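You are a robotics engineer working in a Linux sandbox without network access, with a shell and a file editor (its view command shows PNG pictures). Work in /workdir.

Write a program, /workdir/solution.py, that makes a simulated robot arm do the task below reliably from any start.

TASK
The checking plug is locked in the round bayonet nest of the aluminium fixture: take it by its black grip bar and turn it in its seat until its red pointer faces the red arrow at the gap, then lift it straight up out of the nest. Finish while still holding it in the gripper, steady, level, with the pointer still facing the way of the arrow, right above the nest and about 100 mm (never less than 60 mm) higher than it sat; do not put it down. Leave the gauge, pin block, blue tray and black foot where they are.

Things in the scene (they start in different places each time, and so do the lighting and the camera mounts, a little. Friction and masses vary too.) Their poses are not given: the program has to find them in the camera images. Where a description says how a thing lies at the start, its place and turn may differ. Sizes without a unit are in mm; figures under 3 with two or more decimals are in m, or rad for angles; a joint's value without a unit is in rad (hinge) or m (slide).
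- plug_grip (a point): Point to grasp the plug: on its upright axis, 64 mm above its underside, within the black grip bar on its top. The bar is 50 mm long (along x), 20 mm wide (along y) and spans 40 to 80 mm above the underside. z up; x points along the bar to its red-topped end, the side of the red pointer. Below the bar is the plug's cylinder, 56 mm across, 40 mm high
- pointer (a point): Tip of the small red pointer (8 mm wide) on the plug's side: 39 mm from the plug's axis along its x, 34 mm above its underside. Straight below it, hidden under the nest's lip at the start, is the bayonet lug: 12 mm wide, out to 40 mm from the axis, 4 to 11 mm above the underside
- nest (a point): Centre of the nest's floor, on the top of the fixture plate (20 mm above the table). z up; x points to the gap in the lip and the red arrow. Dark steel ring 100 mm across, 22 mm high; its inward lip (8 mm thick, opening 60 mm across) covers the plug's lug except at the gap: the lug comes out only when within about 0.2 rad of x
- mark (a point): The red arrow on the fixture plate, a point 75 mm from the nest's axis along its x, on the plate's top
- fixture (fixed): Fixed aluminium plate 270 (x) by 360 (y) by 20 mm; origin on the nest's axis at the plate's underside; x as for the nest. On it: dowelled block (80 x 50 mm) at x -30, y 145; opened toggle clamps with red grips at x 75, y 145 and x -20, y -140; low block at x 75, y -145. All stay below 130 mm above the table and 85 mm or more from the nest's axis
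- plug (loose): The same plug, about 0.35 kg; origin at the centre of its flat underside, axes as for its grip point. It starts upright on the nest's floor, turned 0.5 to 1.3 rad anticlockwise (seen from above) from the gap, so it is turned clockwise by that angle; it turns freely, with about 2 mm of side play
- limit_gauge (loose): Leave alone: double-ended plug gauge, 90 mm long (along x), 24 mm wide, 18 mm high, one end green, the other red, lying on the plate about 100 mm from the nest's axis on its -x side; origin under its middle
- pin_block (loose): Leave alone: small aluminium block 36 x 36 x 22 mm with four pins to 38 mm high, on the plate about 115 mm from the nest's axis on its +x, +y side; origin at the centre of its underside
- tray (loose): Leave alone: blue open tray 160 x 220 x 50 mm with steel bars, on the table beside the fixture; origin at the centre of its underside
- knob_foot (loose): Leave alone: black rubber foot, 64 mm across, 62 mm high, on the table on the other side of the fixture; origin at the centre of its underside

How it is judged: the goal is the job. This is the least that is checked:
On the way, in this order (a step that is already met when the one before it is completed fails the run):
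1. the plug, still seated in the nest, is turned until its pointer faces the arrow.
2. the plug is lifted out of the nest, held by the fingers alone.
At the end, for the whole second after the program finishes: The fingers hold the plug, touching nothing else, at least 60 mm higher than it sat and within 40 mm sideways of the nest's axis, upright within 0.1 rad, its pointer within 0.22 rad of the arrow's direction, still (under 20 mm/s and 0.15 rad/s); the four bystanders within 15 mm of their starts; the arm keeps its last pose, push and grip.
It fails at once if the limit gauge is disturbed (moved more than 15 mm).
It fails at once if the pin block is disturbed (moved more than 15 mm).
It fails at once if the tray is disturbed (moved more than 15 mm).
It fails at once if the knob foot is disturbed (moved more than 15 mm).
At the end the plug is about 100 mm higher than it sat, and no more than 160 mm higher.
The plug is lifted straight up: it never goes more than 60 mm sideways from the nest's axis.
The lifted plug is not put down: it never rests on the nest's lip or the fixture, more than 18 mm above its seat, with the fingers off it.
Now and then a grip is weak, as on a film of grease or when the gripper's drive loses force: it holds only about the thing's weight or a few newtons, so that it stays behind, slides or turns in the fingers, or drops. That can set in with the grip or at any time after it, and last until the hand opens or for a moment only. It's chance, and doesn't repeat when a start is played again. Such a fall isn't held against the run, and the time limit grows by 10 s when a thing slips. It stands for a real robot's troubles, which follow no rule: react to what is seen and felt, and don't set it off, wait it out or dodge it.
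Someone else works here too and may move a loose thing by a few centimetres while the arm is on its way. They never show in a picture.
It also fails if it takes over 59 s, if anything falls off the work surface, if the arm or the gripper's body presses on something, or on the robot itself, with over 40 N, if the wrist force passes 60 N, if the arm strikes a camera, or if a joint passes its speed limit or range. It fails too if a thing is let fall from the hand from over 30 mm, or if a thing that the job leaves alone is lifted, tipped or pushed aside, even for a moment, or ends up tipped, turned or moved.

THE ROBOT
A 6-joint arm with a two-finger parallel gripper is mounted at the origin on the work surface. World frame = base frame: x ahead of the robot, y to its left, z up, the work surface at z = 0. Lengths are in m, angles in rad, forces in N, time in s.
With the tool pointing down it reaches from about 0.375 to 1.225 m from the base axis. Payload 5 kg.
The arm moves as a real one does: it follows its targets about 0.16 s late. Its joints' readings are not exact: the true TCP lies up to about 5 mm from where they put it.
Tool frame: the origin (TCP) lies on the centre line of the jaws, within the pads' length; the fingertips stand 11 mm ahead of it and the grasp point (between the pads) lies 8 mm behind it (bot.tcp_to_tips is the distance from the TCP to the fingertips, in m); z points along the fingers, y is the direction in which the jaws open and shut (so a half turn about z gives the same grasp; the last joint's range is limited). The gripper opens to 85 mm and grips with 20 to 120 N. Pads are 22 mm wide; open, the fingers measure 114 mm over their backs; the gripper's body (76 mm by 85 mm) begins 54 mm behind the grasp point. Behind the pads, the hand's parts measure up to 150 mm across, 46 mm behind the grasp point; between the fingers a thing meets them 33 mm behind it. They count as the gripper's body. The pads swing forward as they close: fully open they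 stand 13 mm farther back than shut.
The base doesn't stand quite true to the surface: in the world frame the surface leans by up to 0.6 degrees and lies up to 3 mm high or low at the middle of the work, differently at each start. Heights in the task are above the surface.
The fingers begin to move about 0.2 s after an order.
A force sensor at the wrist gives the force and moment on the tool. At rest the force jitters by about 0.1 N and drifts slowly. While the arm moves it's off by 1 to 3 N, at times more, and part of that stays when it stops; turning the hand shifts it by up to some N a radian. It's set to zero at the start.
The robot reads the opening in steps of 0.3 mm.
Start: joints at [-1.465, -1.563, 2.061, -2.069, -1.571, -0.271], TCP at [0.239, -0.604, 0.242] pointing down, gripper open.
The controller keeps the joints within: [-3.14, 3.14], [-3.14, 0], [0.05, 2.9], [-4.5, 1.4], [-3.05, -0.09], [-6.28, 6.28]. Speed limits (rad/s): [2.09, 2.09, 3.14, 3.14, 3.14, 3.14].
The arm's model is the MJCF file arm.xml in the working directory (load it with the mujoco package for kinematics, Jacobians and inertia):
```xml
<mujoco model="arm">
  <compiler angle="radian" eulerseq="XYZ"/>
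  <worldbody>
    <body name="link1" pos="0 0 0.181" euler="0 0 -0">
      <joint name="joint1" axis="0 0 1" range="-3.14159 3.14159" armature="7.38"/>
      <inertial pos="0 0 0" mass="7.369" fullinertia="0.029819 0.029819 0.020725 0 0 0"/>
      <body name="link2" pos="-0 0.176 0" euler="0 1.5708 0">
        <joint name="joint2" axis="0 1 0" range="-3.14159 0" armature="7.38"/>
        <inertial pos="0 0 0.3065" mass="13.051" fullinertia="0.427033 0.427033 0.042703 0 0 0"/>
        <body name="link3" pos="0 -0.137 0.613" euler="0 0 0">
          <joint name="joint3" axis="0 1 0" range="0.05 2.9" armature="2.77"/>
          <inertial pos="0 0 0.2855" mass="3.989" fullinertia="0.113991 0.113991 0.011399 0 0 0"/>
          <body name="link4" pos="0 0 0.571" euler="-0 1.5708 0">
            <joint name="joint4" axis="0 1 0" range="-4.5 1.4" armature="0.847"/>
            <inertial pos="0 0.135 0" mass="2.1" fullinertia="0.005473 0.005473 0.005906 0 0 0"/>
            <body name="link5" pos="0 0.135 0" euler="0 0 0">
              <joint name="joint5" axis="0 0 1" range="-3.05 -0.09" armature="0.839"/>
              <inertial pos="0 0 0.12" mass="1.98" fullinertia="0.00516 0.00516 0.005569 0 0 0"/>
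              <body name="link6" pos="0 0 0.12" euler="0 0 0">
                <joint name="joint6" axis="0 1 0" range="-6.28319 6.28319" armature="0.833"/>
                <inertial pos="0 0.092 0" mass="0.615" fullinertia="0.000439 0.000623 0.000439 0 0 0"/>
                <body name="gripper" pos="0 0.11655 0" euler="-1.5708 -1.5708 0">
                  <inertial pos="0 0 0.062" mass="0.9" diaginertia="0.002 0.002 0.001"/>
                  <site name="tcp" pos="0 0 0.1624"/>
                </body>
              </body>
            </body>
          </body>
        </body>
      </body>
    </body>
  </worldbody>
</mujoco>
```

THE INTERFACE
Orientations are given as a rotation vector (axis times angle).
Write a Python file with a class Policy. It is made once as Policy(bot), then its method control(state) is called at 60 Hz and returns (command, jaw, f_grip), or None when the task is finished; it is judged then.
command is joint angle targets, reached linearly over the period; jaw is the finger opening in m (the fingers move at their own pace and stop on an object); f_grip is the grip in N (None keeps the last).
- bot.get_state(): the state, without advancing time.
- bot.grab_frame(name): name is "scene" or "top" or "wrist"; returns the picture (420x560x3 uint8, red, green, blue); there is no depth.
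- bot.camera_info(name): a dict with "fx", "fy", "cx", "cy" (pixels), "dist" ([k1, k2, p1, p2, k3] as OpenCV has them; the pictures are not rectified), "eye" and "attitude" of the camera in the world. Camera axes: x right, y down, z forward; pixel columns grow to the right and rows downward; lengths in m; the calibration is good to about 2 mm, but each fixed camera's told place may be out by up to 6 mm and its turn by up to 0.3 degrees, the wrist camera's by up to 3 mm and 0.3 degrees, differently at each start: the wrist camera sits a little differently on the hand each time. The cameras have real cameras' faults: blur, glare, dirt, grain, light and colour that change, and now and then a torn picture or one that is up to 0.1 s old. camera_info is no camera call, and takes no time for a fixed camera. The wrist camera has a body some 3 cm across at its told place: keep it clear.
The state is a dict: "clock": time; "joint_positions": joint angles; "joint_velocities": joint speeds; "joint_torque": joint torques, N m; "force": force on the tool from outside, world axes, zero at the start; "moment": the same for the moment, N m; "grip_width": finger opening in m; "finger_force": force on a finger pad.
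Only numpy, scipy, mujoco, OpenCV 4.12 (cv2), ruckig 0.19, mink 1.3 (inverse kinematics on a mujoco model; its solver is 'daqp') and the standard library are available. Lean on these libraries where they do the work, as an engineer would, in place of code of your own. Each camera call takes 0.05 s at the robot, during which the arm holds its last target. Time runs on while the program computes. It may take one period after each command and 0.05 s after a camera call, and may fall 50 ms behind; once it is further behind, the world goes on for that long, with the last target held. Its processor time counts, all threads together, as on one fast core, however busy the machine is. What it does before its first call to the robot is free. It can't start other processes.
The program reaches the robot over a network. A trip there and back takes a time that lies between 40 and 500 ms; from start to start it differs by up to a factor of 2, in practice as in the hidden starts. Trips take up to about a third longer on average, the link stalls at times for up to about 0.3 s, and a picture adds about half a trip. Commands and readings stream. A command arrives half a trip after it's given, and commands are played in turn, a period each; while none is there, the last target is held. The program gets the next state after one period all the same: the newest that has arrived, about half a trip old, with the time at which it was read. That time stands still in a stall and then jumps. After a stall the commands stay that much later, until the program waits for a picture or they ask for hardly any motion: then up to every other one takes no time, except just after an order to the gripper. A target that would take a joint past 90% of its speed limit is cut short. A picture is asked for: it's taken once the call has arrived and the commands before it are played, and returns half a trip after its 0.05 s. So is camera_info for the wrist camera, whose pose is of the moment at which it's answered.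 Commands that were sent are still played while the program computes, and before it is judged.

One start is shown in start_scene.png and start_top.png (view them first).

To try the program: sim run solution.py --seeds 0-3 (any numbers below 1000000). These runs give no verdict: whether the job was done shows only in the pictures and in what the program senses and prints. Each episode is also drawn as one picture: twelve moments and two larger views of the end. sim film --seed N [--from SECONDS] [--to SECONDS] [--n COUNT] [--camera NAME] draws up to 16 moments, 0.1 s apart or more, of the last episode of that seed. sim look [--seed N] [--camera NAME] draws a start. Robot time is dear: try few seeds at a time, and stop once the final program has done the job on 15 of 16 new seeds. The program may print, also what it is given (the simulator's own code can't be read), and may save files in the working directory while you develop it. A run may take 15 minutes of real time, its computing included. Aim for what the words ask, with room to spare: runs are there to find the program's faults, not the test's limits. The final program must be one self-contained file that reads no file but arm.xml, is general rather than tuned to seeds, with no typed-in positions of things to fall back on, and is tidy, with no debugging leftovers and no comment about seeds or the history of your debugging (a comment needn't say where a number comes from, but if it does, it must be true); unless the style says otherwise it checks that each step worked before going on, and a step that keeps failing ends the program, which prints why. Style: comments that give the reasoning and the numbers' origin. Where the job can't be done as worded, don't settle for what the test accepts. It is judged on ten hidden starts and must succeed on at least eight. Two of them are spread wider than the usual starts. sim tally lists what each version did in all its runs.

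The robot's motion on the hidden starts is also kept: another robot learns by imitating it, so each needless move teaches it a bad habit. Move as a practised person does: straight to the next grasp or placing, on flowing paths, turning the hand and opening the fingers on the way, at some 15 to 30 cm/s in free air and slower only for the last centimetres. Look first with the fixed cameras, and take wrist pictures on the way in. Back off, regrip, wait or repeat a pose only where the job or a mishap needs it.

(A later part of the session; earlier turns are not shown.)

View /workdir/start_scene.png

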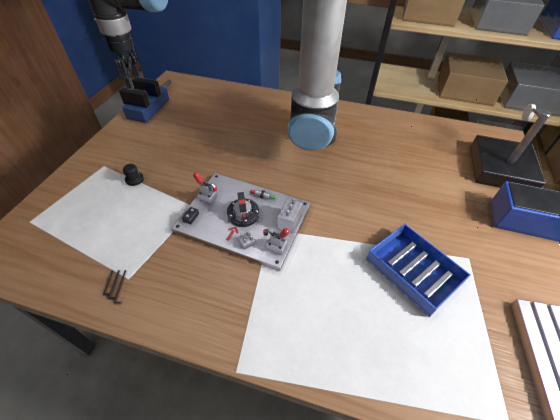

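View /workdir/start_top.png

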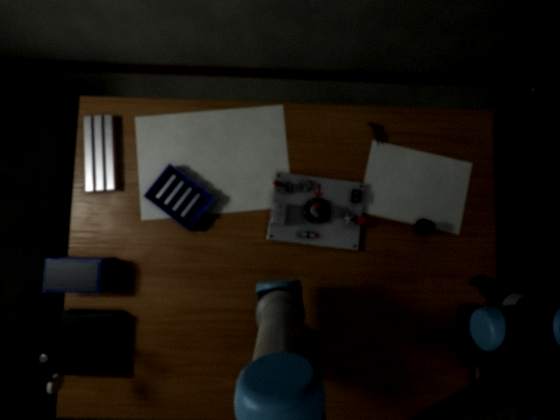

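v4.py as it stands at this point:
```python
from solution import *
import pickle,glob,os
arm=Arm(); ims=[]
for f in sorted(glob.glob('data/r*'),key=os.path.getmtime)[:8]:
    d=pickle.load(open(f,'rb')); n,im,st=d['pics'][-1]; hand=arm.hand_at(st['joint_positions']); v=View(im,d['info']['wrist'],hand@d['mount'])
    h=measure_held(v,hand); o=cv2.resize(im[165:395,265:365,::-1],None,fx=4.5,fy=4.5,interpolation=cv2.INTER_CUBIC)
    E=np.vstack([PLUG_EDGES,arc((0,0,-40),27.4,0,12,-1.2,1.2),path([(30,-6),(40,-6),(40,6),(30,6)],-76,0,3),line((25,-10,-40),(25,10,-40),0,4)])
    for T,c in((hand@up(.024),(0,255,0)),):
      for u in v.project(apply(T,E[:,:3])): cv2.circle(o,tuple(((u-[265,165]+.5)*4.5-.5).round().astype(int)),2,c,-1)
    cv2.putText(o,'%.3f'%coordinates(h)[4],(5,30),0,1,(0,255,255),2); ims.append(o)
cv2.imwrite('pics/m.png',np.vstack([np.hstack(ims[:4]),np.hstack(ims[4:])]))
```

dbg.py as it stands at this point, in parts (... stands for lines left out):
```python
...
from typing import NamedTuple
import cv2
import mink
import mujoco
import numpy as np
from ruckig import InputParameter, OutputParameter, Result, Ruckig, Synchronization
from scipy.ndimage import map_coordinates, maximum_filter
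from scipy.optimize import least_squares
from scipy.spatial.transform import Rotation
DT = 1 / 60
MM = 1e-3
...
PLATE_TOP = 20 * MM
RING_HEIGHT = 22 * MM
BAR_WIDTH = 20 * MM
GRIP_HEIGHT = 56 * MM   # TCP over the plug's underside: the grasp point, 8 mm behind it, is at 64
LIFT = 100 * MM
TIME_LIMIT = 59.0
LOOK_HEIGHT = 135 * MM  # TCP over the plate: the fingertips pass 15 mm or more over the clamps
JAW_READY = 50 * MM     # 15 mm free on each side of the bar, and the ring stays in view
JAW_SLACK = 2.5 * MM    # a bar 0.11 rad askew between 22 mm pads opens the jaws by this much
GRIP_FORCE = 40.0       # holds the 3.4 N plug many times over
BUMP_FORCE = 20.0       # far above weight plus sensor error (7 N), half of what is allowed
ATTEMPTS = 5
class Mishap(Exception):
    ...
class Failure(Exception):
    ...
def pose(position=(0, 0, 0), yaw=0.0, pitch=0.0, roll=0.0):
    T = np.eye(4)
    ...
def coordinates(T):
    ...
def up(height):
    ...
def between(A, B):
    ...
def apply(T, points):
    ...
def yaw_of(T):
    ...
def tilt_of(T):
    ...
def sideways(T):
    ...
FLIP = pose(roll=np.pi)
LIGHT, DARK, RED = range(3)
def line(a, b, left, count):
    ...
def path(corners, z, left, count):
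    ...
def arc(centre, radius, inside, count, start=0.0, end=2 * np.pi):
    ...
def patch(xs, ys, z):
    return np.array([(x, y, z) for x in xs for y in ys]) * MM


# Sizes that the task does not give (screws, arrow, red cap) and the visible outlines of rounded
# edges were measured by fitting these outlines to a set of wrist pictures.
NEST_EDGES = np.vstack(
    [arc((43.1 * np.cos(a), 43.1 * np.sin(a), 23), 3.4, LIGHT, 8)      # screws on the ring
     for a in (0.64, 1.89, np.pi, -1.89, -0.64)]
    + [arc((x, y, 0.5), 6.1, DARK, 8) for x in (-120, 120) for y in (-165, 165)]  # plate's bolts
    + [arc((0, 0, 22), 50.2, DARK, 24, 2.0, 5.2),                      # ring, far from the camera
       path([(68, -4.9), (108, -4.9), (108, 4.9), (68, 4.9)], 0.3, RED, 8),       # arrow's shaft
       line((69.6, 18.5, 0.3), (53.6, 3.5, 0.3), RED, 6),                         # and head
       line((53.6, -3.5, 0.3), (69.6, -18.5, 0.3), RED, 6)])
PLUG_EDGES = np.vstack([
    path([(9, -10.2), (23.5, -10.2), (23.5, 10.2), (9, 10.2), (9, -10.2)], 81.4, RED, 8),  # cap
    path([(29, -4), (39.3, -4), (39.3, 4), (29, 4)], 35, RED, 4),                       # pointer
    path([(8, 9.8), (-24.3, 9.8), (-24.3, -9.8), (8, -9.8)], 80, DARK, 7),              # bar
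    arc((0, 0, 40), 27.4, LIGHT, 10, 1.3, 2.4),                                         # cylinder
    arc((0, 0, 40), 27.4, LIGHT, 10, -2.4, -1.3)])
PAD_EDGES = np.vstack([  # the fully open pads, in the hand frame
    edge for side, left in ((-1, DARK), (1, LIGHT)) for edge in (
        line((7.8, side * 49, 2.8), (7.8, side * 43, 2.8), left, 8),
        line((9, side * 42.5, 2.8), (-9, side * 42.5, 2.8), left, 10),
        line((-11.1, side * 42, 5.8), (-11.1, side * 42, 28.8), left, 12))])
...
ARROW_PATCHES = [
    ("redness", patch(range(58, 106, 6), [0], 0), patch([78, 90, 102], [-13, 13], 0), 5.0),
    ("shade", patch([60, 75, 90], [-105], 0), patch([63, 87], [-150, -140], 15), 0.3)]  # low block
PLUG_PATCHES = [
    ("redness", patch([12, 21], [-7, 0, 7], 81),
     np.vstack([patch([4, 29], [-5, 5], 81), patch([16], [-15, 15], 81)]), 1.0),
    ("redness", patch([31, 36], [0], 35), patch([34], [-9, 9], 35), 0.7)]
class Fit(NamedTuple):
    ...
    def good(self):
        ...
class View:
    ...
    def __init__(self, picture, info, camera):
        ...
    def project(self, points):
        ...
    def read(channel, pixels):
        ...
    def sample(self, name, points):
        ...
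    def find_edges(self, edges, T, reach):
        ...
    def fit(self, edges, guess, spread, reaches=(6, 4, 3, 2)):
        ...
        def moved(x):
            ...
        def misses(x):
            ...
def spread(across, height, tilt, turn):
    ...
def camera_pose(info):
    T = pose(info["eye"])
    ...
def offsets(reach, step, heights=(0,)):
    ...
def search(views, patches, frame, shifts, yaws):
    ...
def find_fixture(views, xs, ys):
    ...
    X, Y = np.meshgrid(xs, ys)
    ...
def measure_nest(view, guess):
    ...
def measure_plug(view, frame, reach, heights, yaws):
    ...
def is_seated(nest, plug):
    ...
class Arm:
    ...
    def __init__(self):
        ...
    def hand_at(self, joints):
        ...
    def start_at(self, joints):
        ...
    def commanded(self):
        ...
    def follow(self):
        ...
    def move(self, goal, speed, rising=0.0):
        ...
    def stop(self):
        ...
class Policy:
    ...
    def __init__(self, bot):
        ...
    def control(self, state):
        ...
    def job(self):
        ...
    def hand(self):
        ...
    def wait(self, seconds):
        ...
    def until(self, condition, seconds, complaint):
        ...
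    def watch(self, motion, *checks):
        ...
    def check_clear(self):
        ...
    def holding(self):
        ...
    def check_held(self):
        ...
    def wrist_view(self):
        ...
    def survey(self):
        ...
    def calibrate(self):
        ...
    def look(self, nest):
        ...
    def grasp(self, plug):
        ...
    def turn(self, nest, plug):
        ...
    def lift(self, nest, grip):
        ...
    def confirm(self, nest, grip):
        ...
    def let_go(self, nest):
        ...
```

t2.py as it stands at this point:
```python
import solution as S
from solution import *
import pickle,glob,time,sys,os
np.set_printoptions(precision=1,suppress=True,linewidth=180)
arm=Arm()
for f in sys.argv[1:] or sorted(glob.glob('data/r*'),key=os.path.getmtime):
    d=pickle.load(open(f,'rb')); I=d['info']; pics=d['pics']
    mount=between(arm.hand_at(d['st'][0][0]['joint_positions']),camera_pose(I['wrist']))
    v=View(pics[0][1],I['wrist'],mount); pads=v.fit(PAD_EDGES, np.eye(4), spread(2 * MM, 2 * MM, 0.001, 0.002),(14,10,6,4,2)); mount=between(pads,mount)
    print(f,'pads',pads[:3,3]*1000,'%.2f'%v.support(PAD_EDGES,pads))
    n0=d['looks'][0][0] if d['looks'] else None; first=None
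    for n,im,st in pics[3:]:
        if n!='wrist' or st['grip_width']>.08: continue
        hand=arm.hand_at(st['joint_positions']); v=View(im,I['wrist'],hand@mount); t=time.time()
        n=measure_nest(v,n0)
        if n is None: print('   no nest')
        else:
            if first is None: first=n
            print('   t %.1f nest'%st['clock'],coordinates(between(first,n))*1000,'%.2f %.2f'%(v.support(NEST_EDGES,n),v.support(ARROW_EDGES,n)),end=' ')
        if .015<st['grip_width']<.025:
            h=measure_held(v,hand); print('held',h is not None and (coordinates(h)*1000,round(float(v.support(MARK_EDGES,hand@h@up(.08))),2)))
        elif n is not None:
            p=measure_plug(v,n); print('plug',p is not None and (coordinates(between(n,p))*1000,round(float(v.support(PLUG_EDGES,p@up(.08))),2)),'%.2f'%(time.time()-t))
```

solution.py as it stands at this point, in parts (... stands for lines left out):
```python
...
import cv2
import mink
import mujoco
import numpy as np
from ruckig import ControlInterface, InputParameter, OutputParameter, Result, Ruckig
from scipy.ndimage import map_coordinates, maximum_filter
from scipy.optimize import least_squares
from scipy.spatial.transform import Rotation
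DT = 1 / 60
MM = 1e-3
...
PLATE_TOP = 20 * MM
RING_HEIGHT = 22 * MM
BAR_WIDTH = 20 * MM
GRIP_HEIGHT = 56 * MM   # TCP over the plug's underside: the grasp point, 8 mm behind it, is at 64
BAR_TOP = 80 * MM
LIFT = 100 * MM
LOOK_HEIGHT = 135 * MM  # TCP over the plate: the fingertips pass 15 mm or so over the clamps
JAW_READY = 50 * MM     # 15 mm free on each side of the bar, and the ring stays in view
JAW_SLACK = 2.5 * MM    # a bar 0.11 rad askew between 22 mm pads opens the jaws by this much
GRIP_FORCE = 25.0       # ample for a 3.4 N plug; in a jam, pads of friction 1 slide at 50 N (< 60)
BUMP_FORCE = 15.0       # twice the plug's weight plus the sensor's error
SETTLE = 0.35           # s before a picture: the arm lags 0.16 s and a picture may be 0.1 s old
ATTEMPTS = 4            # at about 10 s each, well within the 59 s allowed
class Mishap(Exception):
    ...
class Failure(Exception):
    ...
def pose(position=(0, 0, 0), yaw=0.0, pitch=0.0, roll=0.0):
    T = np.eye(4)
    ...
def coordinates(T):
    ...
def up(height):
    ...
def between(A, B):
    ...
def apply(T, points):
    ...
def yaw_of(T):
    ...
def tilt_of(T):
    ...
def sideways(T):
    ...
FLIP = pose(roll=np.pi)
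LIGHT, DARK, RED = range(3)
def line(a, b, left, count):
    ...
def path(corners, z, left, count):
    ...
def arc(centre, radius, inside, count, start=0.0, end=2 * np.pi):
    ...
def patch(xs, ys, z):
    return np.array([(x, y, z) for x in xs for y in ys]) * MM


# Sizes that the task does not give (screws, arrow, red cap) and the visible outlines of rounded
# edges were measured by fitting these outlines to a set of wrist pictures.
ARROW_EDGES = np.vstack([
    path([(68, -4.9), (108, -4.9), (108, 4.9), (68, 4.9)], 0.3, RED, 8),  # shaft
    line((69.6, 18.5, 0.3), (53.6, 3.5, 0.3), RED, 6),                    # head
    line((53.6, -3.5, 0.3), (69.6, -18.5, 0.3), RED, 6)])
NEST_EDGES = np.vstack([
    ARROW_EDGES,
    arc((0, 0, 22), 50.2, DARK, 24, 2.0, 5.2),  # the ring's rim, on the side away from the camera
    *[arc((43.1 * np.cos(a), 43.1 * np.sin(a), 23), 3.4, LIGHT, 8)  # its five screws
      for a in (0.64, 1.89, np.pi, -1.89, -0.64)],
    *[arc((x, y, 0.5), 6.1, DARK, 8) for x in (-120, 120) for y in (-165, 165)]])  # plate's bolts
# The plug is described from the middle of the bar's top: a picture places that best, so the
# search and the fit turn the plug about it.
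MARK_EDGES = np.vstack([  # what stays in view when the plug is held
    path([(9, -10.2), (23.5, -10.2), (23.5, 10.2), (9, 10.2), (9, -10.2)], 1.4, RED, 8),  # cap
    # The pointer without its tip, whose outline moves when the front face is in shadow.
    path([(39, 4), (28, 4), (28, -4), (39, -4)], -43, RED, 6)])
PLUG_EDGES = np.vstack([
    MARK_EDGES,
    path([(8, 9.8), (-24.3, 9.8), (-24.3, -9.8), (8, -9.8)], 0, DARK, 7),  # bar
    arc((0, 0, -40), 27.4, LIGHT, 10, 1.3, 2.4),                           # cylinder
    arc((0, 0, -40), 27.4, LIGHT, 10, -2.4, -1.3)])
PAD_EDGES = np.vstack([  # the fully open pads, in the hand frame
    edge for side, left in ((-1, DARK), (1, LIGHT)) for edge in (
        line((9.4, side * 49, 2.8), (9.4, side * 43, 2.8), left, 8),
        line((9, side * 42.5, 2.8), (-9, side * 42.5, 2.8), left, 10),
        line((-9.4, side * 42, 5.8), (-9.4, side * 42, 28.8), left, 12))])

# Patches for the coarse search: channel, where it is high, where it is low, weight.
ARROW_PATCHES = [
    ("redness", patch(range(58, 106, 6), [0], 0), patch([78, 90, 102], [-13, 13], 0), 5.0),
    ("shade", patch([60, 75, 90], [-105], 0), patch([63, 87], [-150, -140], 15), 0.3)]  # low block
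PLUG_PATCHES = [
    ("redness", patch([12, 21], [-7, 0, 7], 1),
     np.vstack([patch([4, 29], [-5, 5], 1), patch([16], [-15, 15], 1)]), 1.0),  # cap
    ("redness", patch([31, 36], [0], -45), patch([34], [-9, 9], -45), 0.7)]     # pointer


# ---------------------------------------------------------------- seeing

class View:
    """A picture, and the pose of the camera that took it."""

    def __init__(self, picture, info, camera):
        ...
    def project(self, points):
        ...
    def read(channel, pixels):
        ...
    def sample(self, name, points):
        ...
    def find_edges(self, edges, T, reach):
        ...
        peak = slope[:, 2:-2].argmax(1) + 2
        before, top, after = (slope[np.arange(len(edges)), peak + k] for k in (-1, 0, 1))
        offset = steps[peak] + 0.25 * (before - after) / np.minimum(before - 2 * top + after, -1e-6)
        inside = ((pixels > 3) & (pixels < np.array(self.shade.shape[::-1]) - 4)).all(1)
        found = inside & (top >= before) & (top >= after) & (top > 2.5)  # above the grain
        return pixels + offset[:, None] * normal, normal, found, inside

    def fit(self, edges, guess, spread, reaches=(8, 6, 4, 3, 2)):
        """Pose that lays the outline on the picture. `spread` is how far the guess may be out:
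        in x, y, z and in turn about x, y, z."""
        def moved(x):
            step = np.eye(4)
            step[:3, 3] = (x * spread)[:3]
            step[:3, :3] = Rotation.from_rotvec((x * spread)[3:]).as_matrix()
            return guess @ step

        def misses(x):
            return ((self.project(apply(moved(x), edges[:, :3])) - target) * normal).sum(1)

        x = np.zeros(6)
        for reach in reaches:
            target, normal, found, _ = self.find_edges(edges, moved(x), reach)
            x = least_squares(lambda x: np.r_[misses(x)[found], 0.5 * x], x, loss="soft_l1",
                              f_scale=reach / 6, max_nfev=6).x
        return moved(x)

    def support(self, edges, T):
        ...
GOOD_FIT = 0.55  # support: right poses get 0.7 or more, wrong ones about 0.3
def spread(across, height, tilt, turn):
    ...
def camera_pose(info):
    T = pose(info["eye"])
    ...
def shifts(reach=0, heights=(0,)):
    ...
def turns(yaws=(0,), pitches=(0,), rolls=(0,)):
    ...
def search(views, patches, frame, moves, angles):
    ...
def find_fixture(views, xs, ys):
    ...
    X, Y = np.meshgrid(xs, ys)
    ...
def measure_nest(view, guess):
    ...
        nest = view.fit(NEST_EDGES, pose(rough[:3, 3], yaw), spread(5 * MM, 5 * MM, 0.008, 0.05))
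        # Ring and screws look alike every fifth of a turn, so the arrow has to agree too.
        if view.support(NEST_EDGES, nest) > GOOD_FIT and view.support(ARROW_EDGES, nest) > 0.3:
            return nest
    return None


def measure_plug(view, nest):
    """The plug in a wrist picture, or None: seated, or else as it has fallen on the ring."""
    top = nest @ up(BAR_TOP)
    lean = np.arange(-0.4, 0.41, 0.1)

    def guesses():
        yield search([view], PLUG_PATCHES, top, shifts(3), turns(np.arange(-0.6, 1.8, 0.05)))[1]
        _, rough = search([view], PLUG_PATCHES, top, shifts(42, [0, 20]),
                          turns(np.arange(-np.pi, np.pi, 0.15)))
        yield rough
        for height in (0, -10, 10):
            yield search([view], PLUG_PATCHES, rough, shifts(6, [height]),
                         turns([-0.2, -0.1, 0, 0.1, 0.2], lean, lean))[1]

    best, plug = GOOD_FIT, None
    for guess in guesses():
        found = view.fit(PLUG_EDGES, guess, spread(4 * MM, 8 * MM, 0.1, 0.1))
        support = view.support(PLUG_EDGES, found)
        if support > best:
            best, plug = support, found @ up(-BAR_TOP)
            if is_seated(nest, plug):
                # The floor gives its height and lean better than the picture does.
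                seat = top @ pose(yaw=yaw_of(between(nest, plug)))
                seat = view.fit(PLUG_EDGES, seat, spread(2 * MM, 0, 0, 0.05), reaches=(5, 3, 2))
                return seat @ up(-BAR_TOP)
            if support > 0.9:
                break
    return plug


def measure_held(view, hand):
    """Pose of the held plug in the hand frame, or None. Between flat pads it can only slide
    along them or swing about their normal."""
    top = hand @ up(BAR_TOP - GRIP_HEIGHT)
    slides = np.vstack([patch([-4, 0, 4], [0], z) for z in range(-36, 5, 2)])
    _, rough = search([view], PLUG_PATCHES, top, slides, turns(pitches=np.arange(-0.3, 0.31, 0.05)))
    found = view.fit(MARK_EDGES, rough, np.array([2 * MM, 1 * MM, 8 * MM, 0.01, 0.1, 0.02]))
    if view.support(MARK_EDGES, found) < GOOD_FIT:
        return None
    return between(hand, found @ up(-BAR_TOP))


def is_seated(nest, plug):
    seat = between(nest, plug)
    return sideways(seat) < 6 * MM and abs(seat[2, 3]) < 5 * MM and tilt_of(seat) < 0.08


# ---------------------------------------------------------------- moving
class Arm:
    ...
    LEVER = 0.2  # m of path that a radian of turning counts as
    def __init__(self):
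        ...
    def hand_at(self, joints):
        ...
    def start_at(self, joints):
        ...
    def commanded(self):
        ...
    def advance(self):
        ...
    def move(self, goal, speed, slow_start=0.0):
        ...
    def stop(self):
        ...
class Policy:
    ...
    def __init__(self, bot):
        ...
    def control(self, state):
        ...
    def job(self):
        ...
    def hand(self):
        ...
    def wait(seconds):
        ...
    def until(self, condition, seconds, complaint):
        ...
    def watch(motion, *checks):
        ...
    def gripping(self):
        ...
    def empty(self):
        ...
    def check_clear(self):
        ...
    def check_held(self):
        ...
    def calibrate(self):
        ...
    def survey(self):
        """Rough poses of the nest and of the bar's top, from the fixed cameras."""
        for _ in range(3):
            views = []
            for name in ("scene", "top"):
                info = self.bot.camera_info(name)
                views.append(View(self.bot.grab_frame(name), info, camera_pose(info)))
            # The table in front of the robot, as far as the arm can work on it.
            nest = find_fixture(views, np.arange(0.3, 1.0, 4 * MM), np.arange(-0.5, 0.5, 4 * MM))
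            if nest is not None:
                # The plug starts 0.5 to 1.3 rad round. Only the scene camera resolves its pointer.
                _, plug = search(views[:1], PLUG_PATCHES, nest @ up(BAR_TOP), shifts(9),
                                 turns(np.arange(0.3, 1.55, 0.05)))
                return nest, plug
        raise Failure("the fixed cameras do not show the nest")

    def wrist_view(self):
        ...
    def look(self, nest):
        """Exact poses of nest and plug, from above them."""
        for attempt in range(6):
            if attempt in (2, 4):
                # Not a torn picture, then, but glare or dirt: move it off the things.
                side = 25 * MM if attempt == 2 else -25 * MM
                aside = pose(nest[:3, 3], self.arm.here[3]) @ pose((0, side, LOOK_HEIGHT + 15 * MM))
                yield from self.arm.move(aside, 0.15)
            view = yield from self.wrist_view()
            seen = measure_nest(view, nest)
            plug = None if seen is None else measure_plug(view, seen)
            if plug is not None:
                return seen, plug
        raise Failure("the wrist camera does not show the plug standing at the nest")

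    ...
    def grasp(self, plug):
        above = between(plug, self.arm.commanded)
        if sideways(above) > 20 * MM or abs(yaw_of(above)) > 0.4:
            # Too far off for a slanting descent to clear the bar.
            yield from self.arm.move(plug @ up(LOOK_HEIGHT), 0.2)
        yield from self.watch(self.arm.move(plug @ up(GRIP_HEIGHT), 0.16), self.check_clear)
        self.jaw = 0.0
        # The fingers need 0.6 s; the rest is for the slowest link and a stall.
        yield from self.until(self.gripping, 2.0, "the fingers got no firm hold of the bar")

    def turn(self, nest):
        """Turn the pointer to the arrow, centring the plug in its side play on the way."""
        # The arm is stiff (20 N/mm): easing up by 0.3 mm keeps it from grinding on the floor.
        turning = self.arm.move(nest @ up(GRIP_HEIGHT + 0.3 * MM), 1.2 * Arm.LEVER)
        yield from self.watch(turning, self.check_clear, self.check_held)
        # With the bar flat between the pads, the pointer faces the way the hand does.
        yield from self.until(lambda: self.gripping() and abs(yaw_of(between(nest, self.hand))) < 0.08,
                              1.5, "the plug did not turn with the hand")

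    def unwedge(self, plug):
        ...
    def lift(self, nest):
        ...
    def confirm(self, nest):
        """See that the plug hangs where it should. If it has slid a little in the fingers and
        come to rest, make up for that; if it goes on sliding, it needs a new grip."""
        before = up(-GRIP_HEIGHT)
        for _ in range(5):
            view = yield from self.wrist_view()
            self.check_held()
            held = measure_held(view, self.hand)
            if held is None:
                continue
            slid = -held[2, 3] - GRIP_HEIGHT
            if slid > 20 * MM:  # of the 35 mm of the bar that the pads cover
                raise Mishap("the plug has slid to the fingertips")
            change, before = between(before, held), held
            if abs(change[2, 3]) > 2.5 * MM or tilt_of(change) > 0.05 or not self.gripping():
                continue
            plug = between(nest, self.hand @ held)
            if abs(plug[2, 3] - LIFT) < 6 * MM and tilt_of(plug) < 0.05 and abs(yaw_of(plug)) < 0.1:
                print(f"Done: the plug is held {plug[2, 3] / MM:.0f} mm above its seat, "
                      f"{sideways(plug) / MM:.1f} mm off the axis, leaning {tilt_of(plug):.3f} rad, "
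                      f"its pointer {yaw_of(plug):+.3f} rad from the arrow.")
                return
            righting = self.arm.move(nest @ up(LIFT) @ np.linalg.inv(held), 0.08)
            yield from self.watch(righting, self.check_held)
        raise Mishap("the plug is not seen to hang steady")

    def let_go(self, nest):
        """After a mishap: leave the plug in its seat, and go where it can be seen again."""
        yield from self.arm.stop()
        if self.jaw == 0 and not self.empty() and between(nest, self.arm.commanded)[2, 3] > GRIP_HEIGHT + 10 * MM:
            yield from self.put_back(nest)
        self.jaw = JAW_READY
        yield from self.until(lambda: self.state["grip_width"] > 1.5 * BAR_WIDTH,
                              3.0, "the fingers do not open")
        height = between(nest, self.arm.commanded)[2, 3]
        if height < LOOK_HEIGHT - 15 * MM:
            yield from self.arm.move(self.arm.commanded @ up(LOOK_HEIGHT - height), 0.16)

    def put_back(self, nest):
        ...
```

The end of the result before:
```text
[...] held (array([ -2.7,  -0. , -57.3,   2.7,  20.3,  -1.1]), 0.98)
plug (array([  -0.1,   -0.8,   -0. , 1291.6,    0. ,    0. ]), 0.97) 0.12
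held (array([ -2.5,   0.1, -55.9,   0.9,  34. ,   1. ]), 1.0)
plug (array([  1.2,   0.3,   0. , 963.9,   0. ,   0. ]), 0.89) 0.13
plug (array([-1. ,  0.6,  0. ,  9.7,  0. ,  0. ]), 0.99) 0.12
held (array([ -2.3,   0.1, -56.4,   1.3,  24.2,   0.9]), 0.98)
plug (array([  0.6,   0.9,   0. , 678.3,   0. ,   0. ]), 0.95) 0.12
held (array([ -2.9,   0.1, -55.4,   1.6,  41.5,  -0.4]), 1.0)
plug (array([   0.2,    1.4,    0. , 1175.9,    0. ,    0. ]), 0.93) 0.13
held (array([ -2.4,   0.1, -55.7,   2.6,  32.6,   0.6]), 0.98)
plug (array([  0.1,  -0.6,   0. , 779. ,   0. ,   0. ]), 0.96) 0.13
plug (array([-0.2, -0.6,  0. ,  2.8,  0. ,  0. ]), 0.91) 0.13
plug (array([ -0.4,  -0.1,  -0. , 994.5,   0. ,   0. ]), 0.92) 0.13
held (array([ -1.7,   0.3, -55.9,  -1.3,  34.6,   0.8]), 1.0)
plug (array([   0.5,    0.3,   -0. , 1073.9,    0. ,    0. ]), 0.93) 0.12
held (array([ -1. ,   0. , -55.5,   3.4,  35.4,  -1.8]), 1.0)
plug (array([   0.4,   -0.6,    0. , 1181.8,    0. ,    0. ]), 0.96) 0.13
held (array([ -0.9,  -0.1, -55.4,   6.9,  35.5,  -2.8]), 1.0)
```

```bash
cd /workdir; sed -i 's/path(\[(39, 4), (28, 4), (28, -4), (39, -4)\], -43, RED, 6)/path([(39, 4), (27, 4), (27, -4), (39, -4)], -42, RED, 6)/' solution.py; python t2.py data/r* old/r*| grep -o 'held.*\|plug.*'
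```

```text
plug (array([ -0.3,   0.1,   0. , 994.7,   0. ,   0. ]), 0.98) 0.13
held (array([  0.2,   0.4, -55.7,   3.6,   3.3,   1.8]), 0.98)
plug (array([  0.8,   1.2,   0. , 595.7,   0. ,   0. ]), 1.0) 0.13
held (array([  0.6,   0.2, -54.7,   2.3,   3.4,  -0.6]), 1.0)
plug (array([  0.3,   0.3,  -0. , 574.2,   0. ,   0. ]), 0.99) 0.13
held (array([  0. ,  -0.3, -55.8,   4.5,   3.4,  -3.6]), 0.98)
plug (array([  0.2,   0.9,   0. , 936. ,   0. ,   0. ]), 0.97) 0.13
held (array([  0.2,   0.2, -57. ,   5.3,  -8.5,   0.7]), 0.98)
plug (array([  -0. ,   -0.7,   -0. , 1292.5,    0. ,    0. ]), 0.98) 0.13
held (array([  0.3,   0.5, -55.8,   0.9,   4.8,   4.1]), 1.0)
plug (array([  1.2,   0.3,  -0. , 963.9,   0. ,   0. ]), 0.97) 0.13
plug (array([-0.9,  0.6, -0. , 10.6,  0. ,  0. ]), 0.99) 0.12
held (array([  0.6,   0.5, -55.8,  -0.2,  -1.8,   4.1]), 1.0)
plug (array([  0.7,   1. ,  -0. , 679.3,   0. ,   0. ]), 0.99) 0.12
held (array([ -0.2,   0.2, -55.2,   6.2,  14.1,   1.1]), 0.98)
plug (array([   0.3,    1.5,    0. , 1176.6,    0. ,    0. ]), 1.0) 0.14
held (array([  0.3,   0.4, -55.5,   4. ,   5.1,   3. ]), 0.94)
plug (array([  0.2,  -0.6,   0. , 780. ,   0. ,   0. ]), 0.98) 0.13
plug (array([-0.1, -0.6, -0. ,  3.9,  0. ,  0. ]), 0.98) 0.12
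plug (array([ -0.3,   0. ,   0. , 995.6,   0. ,   0. ]), 0.99) 0.13
held (array([  1. ,   0.4, -55.6,   1.9,   6.6,   2.3]), 1.0)
plug (array([   0.5,    0.4,    0. , 1074.7,    0. ,    0. ]), 0.98) 0.13
held (array([  1.7,   0.3, -55.2,   4.3,   8.2,   0.5]), 1.0)
plug (array([   0.4,   -0.5,    0. , 1182.3,    0. ,    0. ]), 0.99) 0.14
held (array([  1.9,   0.3, -55. ,   5.6,   9.1,   0.1]), 1.0)
```

```bash
cd /workdir; python - <<'E'
s=open('solution.py').read()
def rep(a,b):
    global s
    assert s.count(a)==1,a
    s=s.replace(a,b)
rep('''        before = up(-GRIP_HEIGHT)
''','''        before, doubted = up(-GRIP_HEIGHT), False
''')
rep('''            if abs(change[2, 3]) > 2.5 * MM or tilt_of(change) > 0.05 or not self.gripping():
                continue
''','''            # A picture agrees with the planned grip to about 1.3 mm, and with another far better.
            allowed = 1 * MM if doubted else 2.5 * MM
            if abs(change[2, 3]) > allowed or tilt_of(change) > 0.04 or not self.gripping():
                if doubted:
                    raise Mishap("the grip is weak")
                doubted = True
                continue
''')
rep('''        if self.jaw == 0 and not self.empty() and between(nest, self.arm.commanded)[2, 3] > GRIP_HEIGHT + 10 * MM:
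''','''        height = between(nest, self.arm.commanded)[2, 3]
        if self.jaw == 0 and not self.empty() and height > GRIP_HEIGHT + 10 * MM:
''')
rep('''        yield from self.until(lambda: self.gripping() and abs(yaw_of(between(nest, self.hand))) < 0.08,
                              1.5, "the plug did not turn with the hand")
''','''        yield from self.until(
            lambda: self.gripping() and abs(yaw_of(between(nest, self.hand))) < 0.08,
            1.5, "the plug did not turn with the hand")
''')
open('solution.py','w').write(s)
E
cat > inj.py <<'E'

_Q=Policy
class Policy(_Q):
    n=0
    def grasp(s,plug):
        global GRIP_HEIGHT
        s.n+=1; print('plug in nest',np.round(coordinates(between(*s.log['looks'][-1]))*1000,1))
        if s.n==1 and MODE[0]=='shallow': GRIP_HEIGHT=.056+MODE[1]
        yield from super().grasp(plug)
    def lift(s,nest):
        global GRIP_HEIGHT
        GRIP_HEIGHT=.056
        if s.n==1 and MODE[0]=='drop':
            yield from s.arm.move(nest@up(.056+.028),.1)
            yield from s.arm.move(nest@pose((MODE[1],MODE[2],.056+MODE[3]),MODE[4]),.1)
            yield from s.wait(.3)
            s.jaw=.03
            yield from s.wait(.4)
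            yield from s.arm.move(nest@up(.15),.15)
            s.jaw=0
            yield from s.wait(.8)
        yield from super().lift(nest)
E
i=0; for m in "('shallow',.012)" "('shallow',.024)" "('drop',0.005,0,.028,0)" "('drop',-.003,.006,.028,.1)" "('drop',.002,.002,.09,0)"; do i=$((i+1)); (cat solution.py devtail.py inj.py; echo "MODE=$m") > inj$i.py; echo $m; sim run inj$i.py --seeds $((30+i)); done
```

```text
('shallow',.012)
seed 31: ran (13.35 s, 0.13 s of it while the program computed)
  peaks (forces smoothed over 0.04 s; joint_speed as a share of its limit): {'wrist_N': 5.94, 'joint_speed': 0.36}
  printed:
    plug in nest [ 8.000e-01 -5.000e-01 -0.000e+00  6.476e+02  0.000e+00  0.000e+00]
    Done: the plug is held 100 mm above its seat, 0.4 mm off the axis, leaning 0.002 rad, its pointer +0.000 rad from the arrow.
    data/r1519300.pkl
seed 31 drawn, picture: /workdir/pics/film_27_31.png
1 run
('shallow',.024)
seed 32: ran (20.82 s, 0.19 s of it while the program computed)
  peaks (forces smoothed over 0.04 s; joint_speed as a share of its limit): {'wrist_N': 5.54, 'joint_speed': 0.38}
  printed:
    plug in nest [ 9.0000e-01  1.4000e+00 -0.0000e+00  1.0434e+03  0.0000e+00  0.0000e+00]
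    At 10.7 s the plug has slid to the fingertips.
    plug in nest [-0.6 -1.1  0.  -5.9  0.   0. ]
    Done: the plug is held 100 mm above its seat, 0.5 mm off the axis, leaning 0.010 rad, its pointer +0.001 rad from the arrow.
    data/r1616530.pkl
seed 32 drawn, picture: /workdir/pics/film_28_32.png
1 run
('drop',0.005,0,.028,0)
seed 33: ran (26.0 s, 3.86 s of it while the program computed)
  peaks (forces smoothed over 0.04 s; joint_speed as a share of its limit): {'wrist_N': 5.52, 'joint_speed': 0.38}
  printed:
    plug in nest [ 4.00e-01 -9.00e-01  0.00e+00  9.37e+02  0.00e+00  0.00e+00]
    At 12.9 s the plug slipped out of the fingers.
    Gave up: the wrist camera does not show the plug standing at the nest.
    data/r1807637.pkl
seed 33 drawn, picture: /workdir/pics/film_29_33.png
1 run
('drop',-.003,.006,.028,.1)
seed 34: ran (20.72 s, 0.14 s of it while the program computed)
  peaks (forces smoothed over 0.04 s; joint_speed as a share of its limit): {'wrist_N': 5.75, 'joint_speed': 0.38}
  printed:
    plug in nest [3.0000e-01 8.0000e-01 0.0000e+00 1.2258e+03 0.0000e+00 0.0000e+00]
    At 12.9 s the plug slipped out of the fingers.
    plug in nest [  0.7   2.    0.  -26.8   0.    0. ]
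    Done: the plug is held 100 mm above its seat, 0.7 mm off the axis, leaning 0.012 rad, its pointer +0.002 rad from the arrow.
    data/r1773047.pkl
seed 34 drawn, picture: /workdir/pics/film_30_34.png
1 run
('drop',.002,.002,.09,0)
seed 35: ran (18.7 s, 0.19 s of it while the program computed)
  peaks (forces smoothed over 0.04 s; joint_speed as a share of its limit): {'wrist_N': 4.09, 'joint_speed': 0.38}
  printed:
    plug in nest [-7.0000e-01 -7.0000e-01 -0.0000e+00  1.2255e+03  0.0000e+00  0.0000e+00]
    At 11.6 s the plug slipped out of the fingers.
    plug in nest [   1.5    1.     0.  -100.2    0.     0. ]
    Done: the plug is held 101 mm above its seat, 0.8 mm off the axis, leaning 0.011 rad, its pointer -0.001 rad from the arrow.
    data/r1587844.pkl
seed 35 drawn, picture: /workdir/pics/film_31_35.png
1 run
```

View /workdir/pics/film_29_33.png

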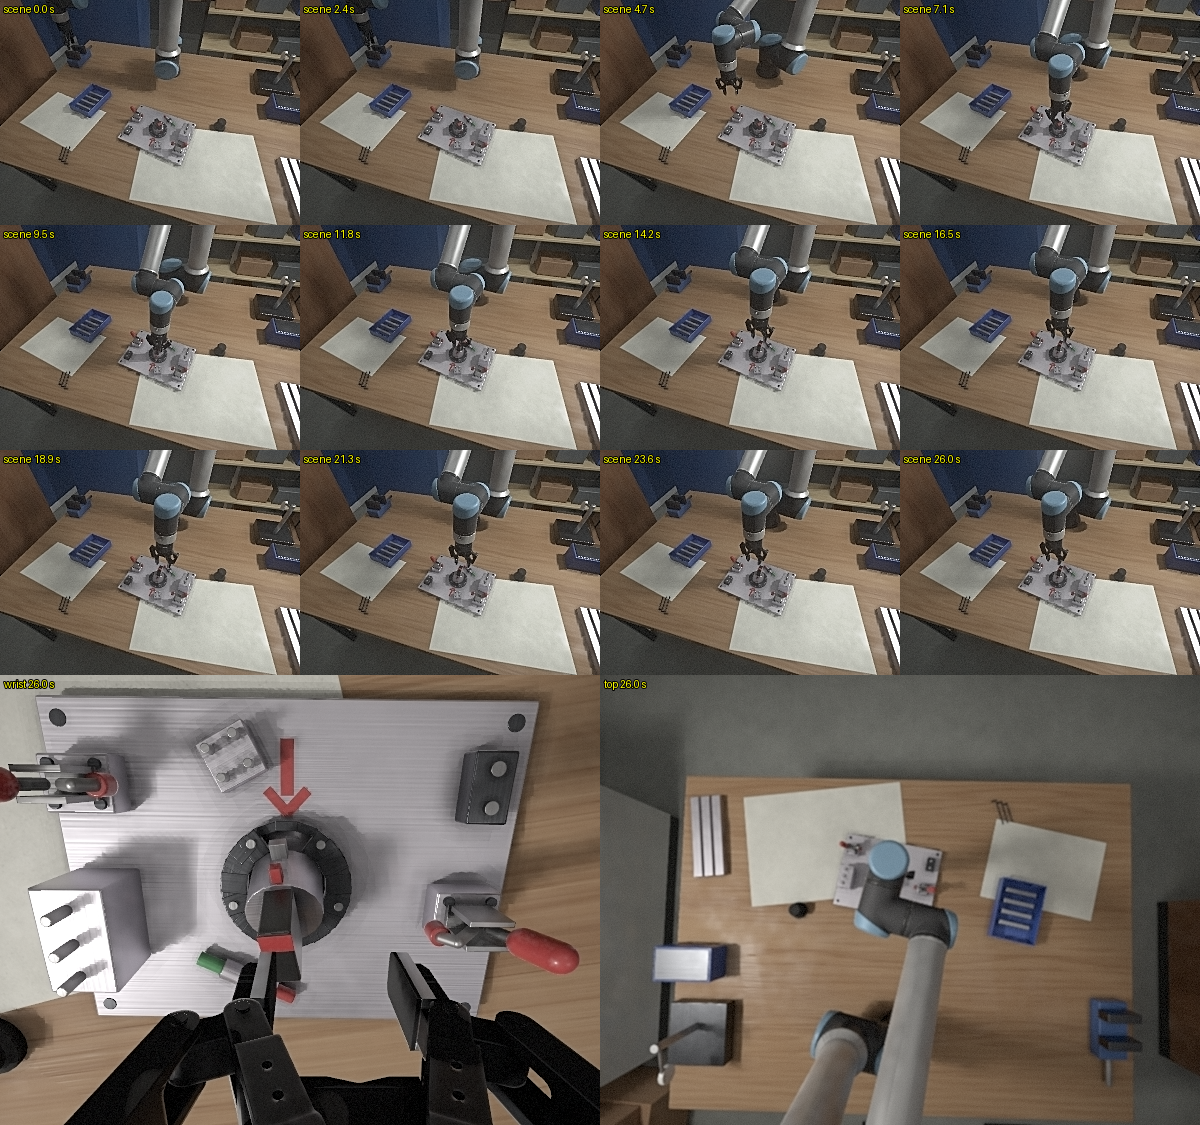

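```bash
cd /workdir; cat > t3.py <<'E'
from solution import *
import pickle,time
np.set_printoptions(precision=0,suppress=True,linewidth=180)
arm=Arm(); d=pickle.load(open('data/r1807637.pkl','rb')); nest=d['looks'][0][0]; ims=[]
for n,im,st in d['pics'][4::2]:
    hand=arm.hand_at(st['joint_positions']); v=View(im,d['info']['wrist'],hand@d['mount']); top=nest@up(BAR_TOP)
    _, rough = search([v], PLUG_PATCHES, top, shifts(42, [0, 20]),turns(np.arange(-np.pi, np.pi, 0.15))); print('rough',coordinates(between(nest,rough))*1000)
    res=[]
    for x in(-34,-30,-26,-22,-18):
      for p in(-.3,-.45,-.6):
        for z in (85,92):
          f=v.fit(PLUG_EDGES,nest@pose((x*MM,0,z*MM),0,p),spread(.004,.008,.1,.1)); res.append((v.support(PLUG_EDGES,f),f))
    s,f=max(res,key=lambda r:r[0]); print(s,coordinates(between(nest,f))*1000,coordinates(between(nest,f@up(-.08)))*1000)
    o=cv2.resize(im[120:340,220:380,::-1],None,fx=4,fy=4,interpolation=cv2.INTER_CUBIC)
    for u in v.project(apply(f,PLUG_EDGES[:,:3])): cv2.circle(o,tuple(((u-[220,120]+.5)*4-.5).round().astype(int)),2,(0,255,0),-1)
    ims.append(o)
cv2.imwrite('pics/m.png',np.hstack(ims))
E
python t3.py
```

View /workdir/pics/m.png

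```text
rough [-33.  -3.  80. 158.   0.   0.]
0.9340659340659341 [ -27.   -0.   85.  152. -409.  -58.] [   5.   -0.   12.  152. -409.  -58.]
rough [   -3.    -0.    80. -3142.     0.     0.]
0.967032967032967 [ -27.    0.   85.  149. -413.  -59.] [   6.    0.   12.  149. -413.  -59.]
rough [   -3.     6.    80. -2992.     0.     0.]
0.8021978021978022 [ -27.   -1.   85.  153. -411.  -58.] [   5.   -0.   12.  153. -411.  -58.]
```

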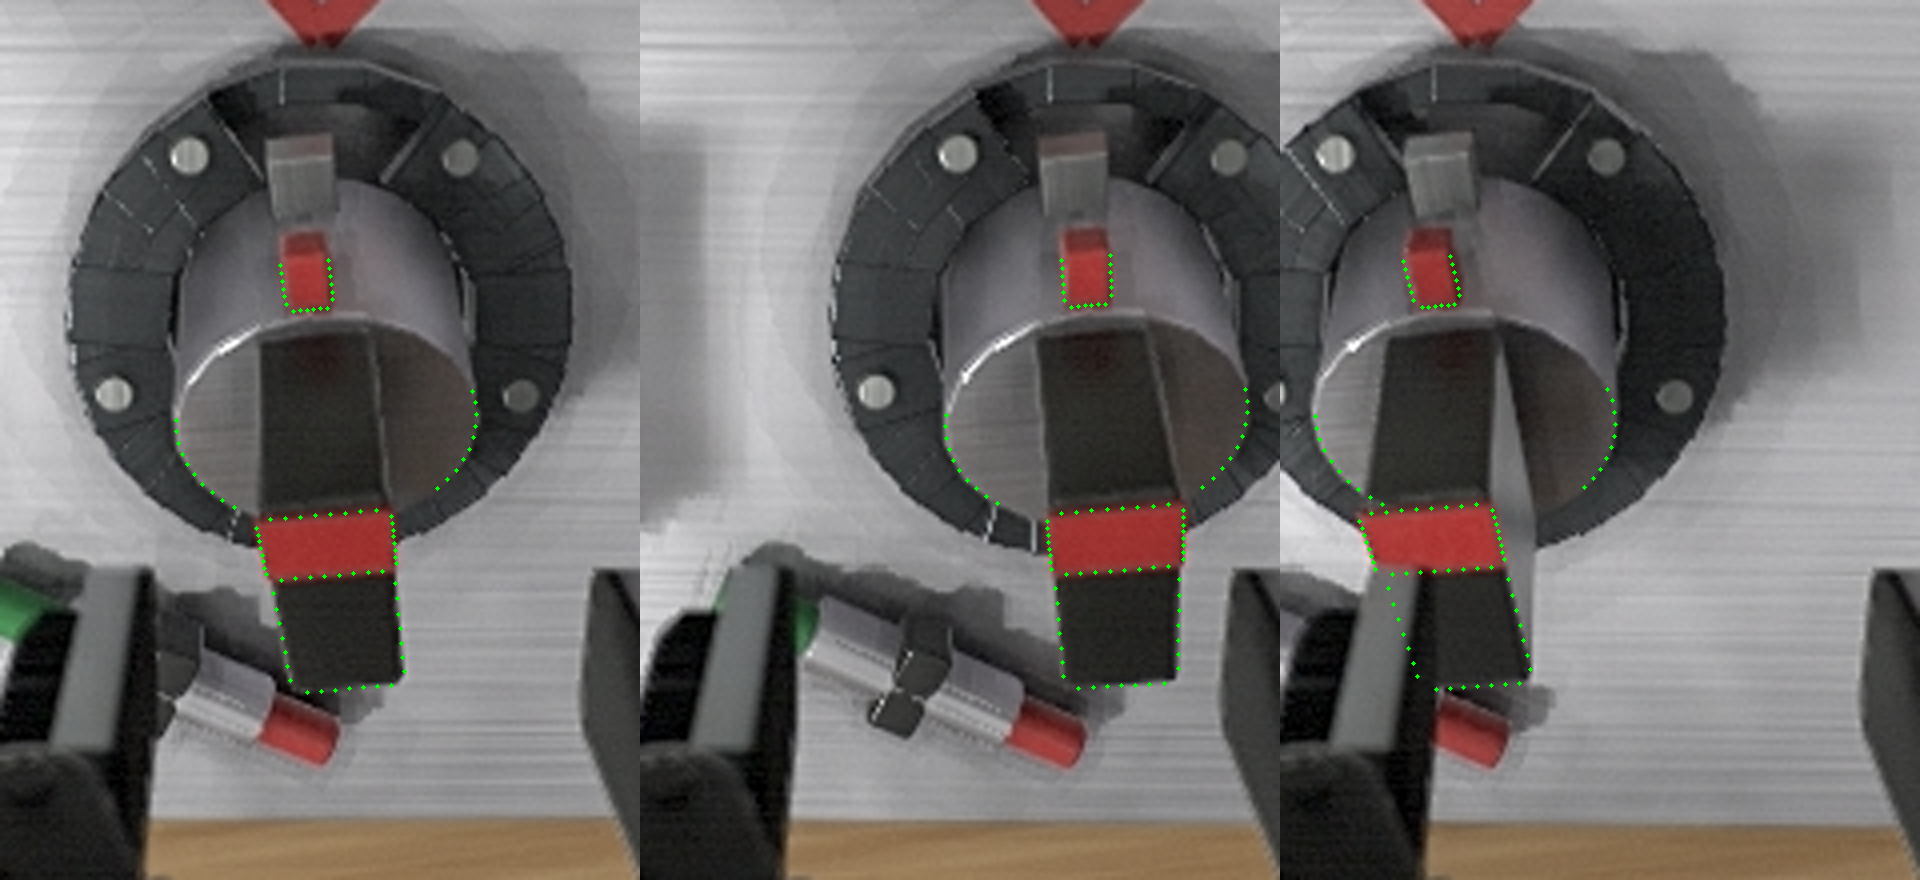

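```bash
cd /workdir; python - <<'E'
s=open('solution.py').read()
def rep(a,b):
    global s
    assert s.count(a)==1,a
    s=s.replace(a,b)
def cut(a,b,new):
    global s
    i=s.index(a); j=s.index(b,i) if b else len(s)
    s=s[:i]+new+s[j:]
cut("def measure_plug","def measure_held",'''def measure_plug(view, nest):
    """The plug in a wrist picture, or None: seated, or else as it has fallen on the ring."""
    def guesses():
        yield search([view], PLUG_PATCHES, nest, shifts(3), turns(np.arange(-0.6, 1.8, 0.05)))[1]
        # It was lined up with the gap when it fell. With one side of its underside on the floor
        # and the other on the lip it leans by asin(22 / 56) = 0.4 rad, the most it can.
        lean = np.arange(-0.45, 0.46, 0.075)
        for height in (12, 20, 5):
            yield search([view], PLUG_PATCHES, nest, shifts(9, [height]),
                         turns(np.arange(-0.6, 0.61, 0.15), lean, lean))[1]

    best, plug = GOOD_FIT, None
    for guess in guesses():
        found = view.fit(PLUG_EDGES, guess, spread(4 * MM, 8 * MM, 0.1, 0.1), pivot=BAR_TOP)
        support = view.support(PLUG_EDGES, found)
        if support > best:
            best, plug = support, found
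            if is_seated(nest, plug):
                # The floor gives its height and lean better than the picture does.
                seat = nest @ pose(yaw=yaw_of(between(nest, plug)))
                return view.fit(PLUG_EDGES, seat, spread(2 * MM, 0, 0, 0.05), reaches=(5, 3, 2))
            if support > 0.85:
                break
    return plug


''')
cut("    top = hand @ up(BAR_TOP - GRIP_HEIGHT)","def is_seated",'''    slides = np.vstack([patch(range(-24, 25, 3), [0], z) for z in range(-36, 5, 2)])
    _, rough = search([view], PLUG_PATCHES, hand @ up(-GRIP_HEIGHT), slides,
                      turns(pitches=np.arange(-0.3, 0.31, 0.05)))
    found = view.fit(MARK_EDGES, rough, np.array([3 * MM, 1 * MM, 8 * MM, 0.01, 0.1, 0.02]),
                     pivot=BAR_TOP)
    return between(hand, found) if view.support(MARK_EDGES, found) > GOOD_FIT else None


''')
rep('''# The plug is described from the middle of the bar's top: a picture places that best, so the
# search and the fit turn the plug about it.
''','')
rep("], 1.4, RED, 8)","], 81.4, RED, 8)")
rep("], -42, RED, 6)","], 38, RED, 6)")
rep('''(8, -9.8)], 0, DARK, 7),  # bar
    arc((0, 0, -40), 27.4, LIGHT, 10, 1.3, 2.4),                           # cylinder
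    arc((0, 0, -40), 27.4''','''(8, -9.8)], 80, DARK, 7),  # bar
    arc((0, 0, 40), 27.4, LIGHT, 10, 1.3, 2.4),                             # cylinder
    arc((0, 0, 40), 27.4''')
cut("PLUG_PATCHES = [","\n\n\n# ----",'''PLUG_PATCHES = [
    ("redness", patch([12, 21], [-7, 0, 7], 81),
     np.vstack([patch([4, 29], [-5, 5], 81), patch([16], [-15, 15], 81)]), 1.0),  # cap
    ("redness", patch([30, 37], [0], 38), patch([34], [-8, 8], 38), 0.7),         # pointer
    ("shade", patch([0], [-20, 20], 40), patch([-18, -4], [-6, 6], 80), 0.1)]     # black bar''')
rep('''reaches=(8, 6, 4, 3, 2)):
        """Pose that lays the outline on the picture. `spread` is how far the guess may be out:
        in x, y, z and in turn about x, y, z."""
''','''reaches=(8, 6, 4, 3, 2), pivot=0.0):
        """Pose that lays the outline on the picture. `spread` is how far the guess may be out:
        in x, y, z and in turn about x, y, z, at the point `pivot` m up its axis."""
        to_pivot, from_pivot = guess @ up(pivot), up(-pivot)

''')
rep("            return guess @ step","            return to_pivot @ step @ from_pivot")
rep("nest @ up(BAR_TOP), shifts(9),","nest, shifts(9),")
rep("Rough poses of the nest and of the bar's top,","Rough poses of nest and plug,")
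cut("        for attempt in range(6):","            view = yield from self.wrist_view()\n            seen",'''        for attempt in range(4):
            if attempt == 2:
                # Twice is no torn picture but glare or dirt, which another viewpoint moves.
                over = pose(nest[:3, 3], self.arm.here[3])
                yield from self.arm.move(over @ pose((-25 * MM, 0, LOOK_HEIGHT + 20 * MM)), 0.15)
''')
open('solution.py','w').write(s)
E
sed -i 's/hand@h@up(.08)/hand@h/; s/p@up(.08)/p/' t2.py; python t2.py | grep -o 'held.*\|plug.*\|no nest'; python - <<'E'
from solution import *
import pickle,glob
for f in sorted(glob.glob('data/r*')):
    d=pickle.load(open(f,'rb')); I=d['info']
    views=[View(im,I[n],camera_pose(I[n])) for n,im,st in d['pics'][1:3]]
    nest = find_fixture(views, np.arange(0.3, 1.0, 4 * MM), np.arange(-0.5, 0.5, 4 * MM))
    _, plug = search(views[:1], PLUG_PATCHES, nest, shifts(9),turns(np.arange(0.3, 1.55, 0.05)))
    n,p=d['looks'][0]; print(np.round(coordinates(between(n,nest))[:4]*1000),round(yaw_of(between(p,plug)),2))
E
```

```text
plug (array([ -0.3,   0.1,   0. , 994.7,   0. ,   0. ]), 0.98) 0.15
no nest
held (array([  0.2,   0.4, -55.7,   3.4,   3.3,   2. ]), 0.98)
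plug (array([  -0. ,   -0.7,    0. , 1292.5,    0. ,    0. ]), 0.98) 0.13
no nest
held (array([  0.3,   0.4, -55.9,   0.9,   4.5,   4.1]), 1.0)
plug (array([  0.2,   0.9,   0. , 936. ,   0. ,   0. ]), 0.97) 0.13
held (array([  0.2,   0.2, -57. ,   5.9,  -9. ,   0.3]), 0.98)
plug (array([  0.8,   1.2,   0. , 595.7,   0. ,   0. ]), 1.0) 0.13
no nest
held (array([  0.6,   0.2, -54.7,   2.3,   3.4,  -0.7]), 1.0)
plug (array([   0.3,    1.5,    0. , 1176.6,    0. ,    0. ]), 1.0) 0.15
no nest
held (array([  0.3,   0.4, -55.5,   3.1,   4.7,   3.6]), 0.94)
plug (array([  0.7,   1. ,   0. , 679.3,   0. ,   0. ]), 0.99) 0.12
held (array([ -0.2,   0.2, -55.2,   6.1,  13.9,   1.1]), 0.98)
plug (array([  0.3,   0.3,   0. , 574.2,   0. ,   0. ]), 0.99) 0.14
no nest
held (array([ -0. ,  -0.3, -55.9,   4.2,   3.2,  -3.4]), 0.98)
plug (array([  1.2,   0.3,   0. , 963.9,   0. ,   0. ]), 0.97) 0.13
plug (array([-0.9,  0.6,  0. , 10.6,  0. ,  0. ]), 0.99) 0.12
no nest
held (array([  0.6,   0.5, -55.8,  -0.1,  -2. ,   4.1]), 1.0)
plug (array([  0.8,  -0.5,   0. , 647.6,   0. ,   0. ]), 0.99) 0.13
held (array([  0.5,   0.7, -68.6,  -5.2,  -9.2,   5.9]), 1.0)
held (array([  0.6,   0.6, -68.7,  -2.8,  -9.5,   5.1]), 1.0)
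no nest
held (array([  0.6,   0.5, -68.5,  -1.6,  -8.8,   3.9]), 1.0)
plug (array([   0.9,    1.4,    0. , 1043.4,    0. ,    0. ]), 0.97) 0.14
held (array([ -0.2,   0.7, -81.4,  -6.3,  -1.2,   8.9]), 1.0)
held (array([ -0.2,   0.7, -81.4,  -6.5,  -1.1,   9. ]), 1.0)
plug (array([-0.6, -1.1,  0. , -5.9,  0. ,  0. ]), 1.0) 0.13
held (array([  0.1,   0.3, -55.4,   0.8,   8.6,   3.1]), 0.98)
plug (array([  0.5,  -1.1,  -0. , 937.5,   0. ,   0. ]), 0.9) 0.13
plug (array([   5.3,    0. ,   11.7,  164.6, -406.9,  -75.6]), 0.93) 2.61
plug (array([   5.2,   -0. ,   11.4,  165.3, -407.2,  -76.3]), 0.92) 0.44
plug (array([   5.5,    0.1,   11.7,  161.5, -409.3,  -77.2]), 0.97) 0.45
plug (array([   5.4,    0.1,   11.8,  162.5, -407.5,  -77.8]), 0.98) 0.46
plug (array([   5.2,   -0.3,   11.6,  165.3, -406.6,  -75.3]), 0.79) 1.06
plug (array([   5.4,   -0.4,   11.8,  166.8, -408. ,  -76.8]), 0.8) 1.74
plug (array([   0.2,    0.8,    0. , 1226.1,    0. ,    0. ]), 0.99) 0.14
plug (array([  0.7,   2. ,   0. , -26.8,   0. ,   0. ]), 0.96) 0.14
held (array([ -0. ,   0.4, -55.4,   2.2,  11.5,   1.3]), 0.98)
plug (array([  -0.7,   -0.7,    0. , 1225.5,    0. ,    0. ]), 0.96) 0.13
plug (array([   1.5,    1. ,    0. , -100.2,    0. ,    0. ]), 1.0) 0.13
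no nest
held (array([  0.6,   0.5, -54.5,  -1.2,  10.6,   2.2]), 0.96)
[ -3.   2.   1. -18.] 0.04
[  4.   4.   1. -61.] 0.04
[  7.  -1.   1. -29.] -0.03
[ -3.   3.   2. -10.] 0.07
[  4.   4.   1. -39.] -0.07
[ 2. -8.  1. 36.] -0.0
[  1.  -5.   2. -19.] 0.01
[ -0.   3.   1. -80.] -0.02
[ 5.  1. -0. 43.] -0.02
[ 1. -2. -1.  1.] 0.03
[ 1. -5.  5. 22.] -0.0
[  2.   1.   4. -22.] 0.04
[ 2. -1.  3. 42.] 0.02
```

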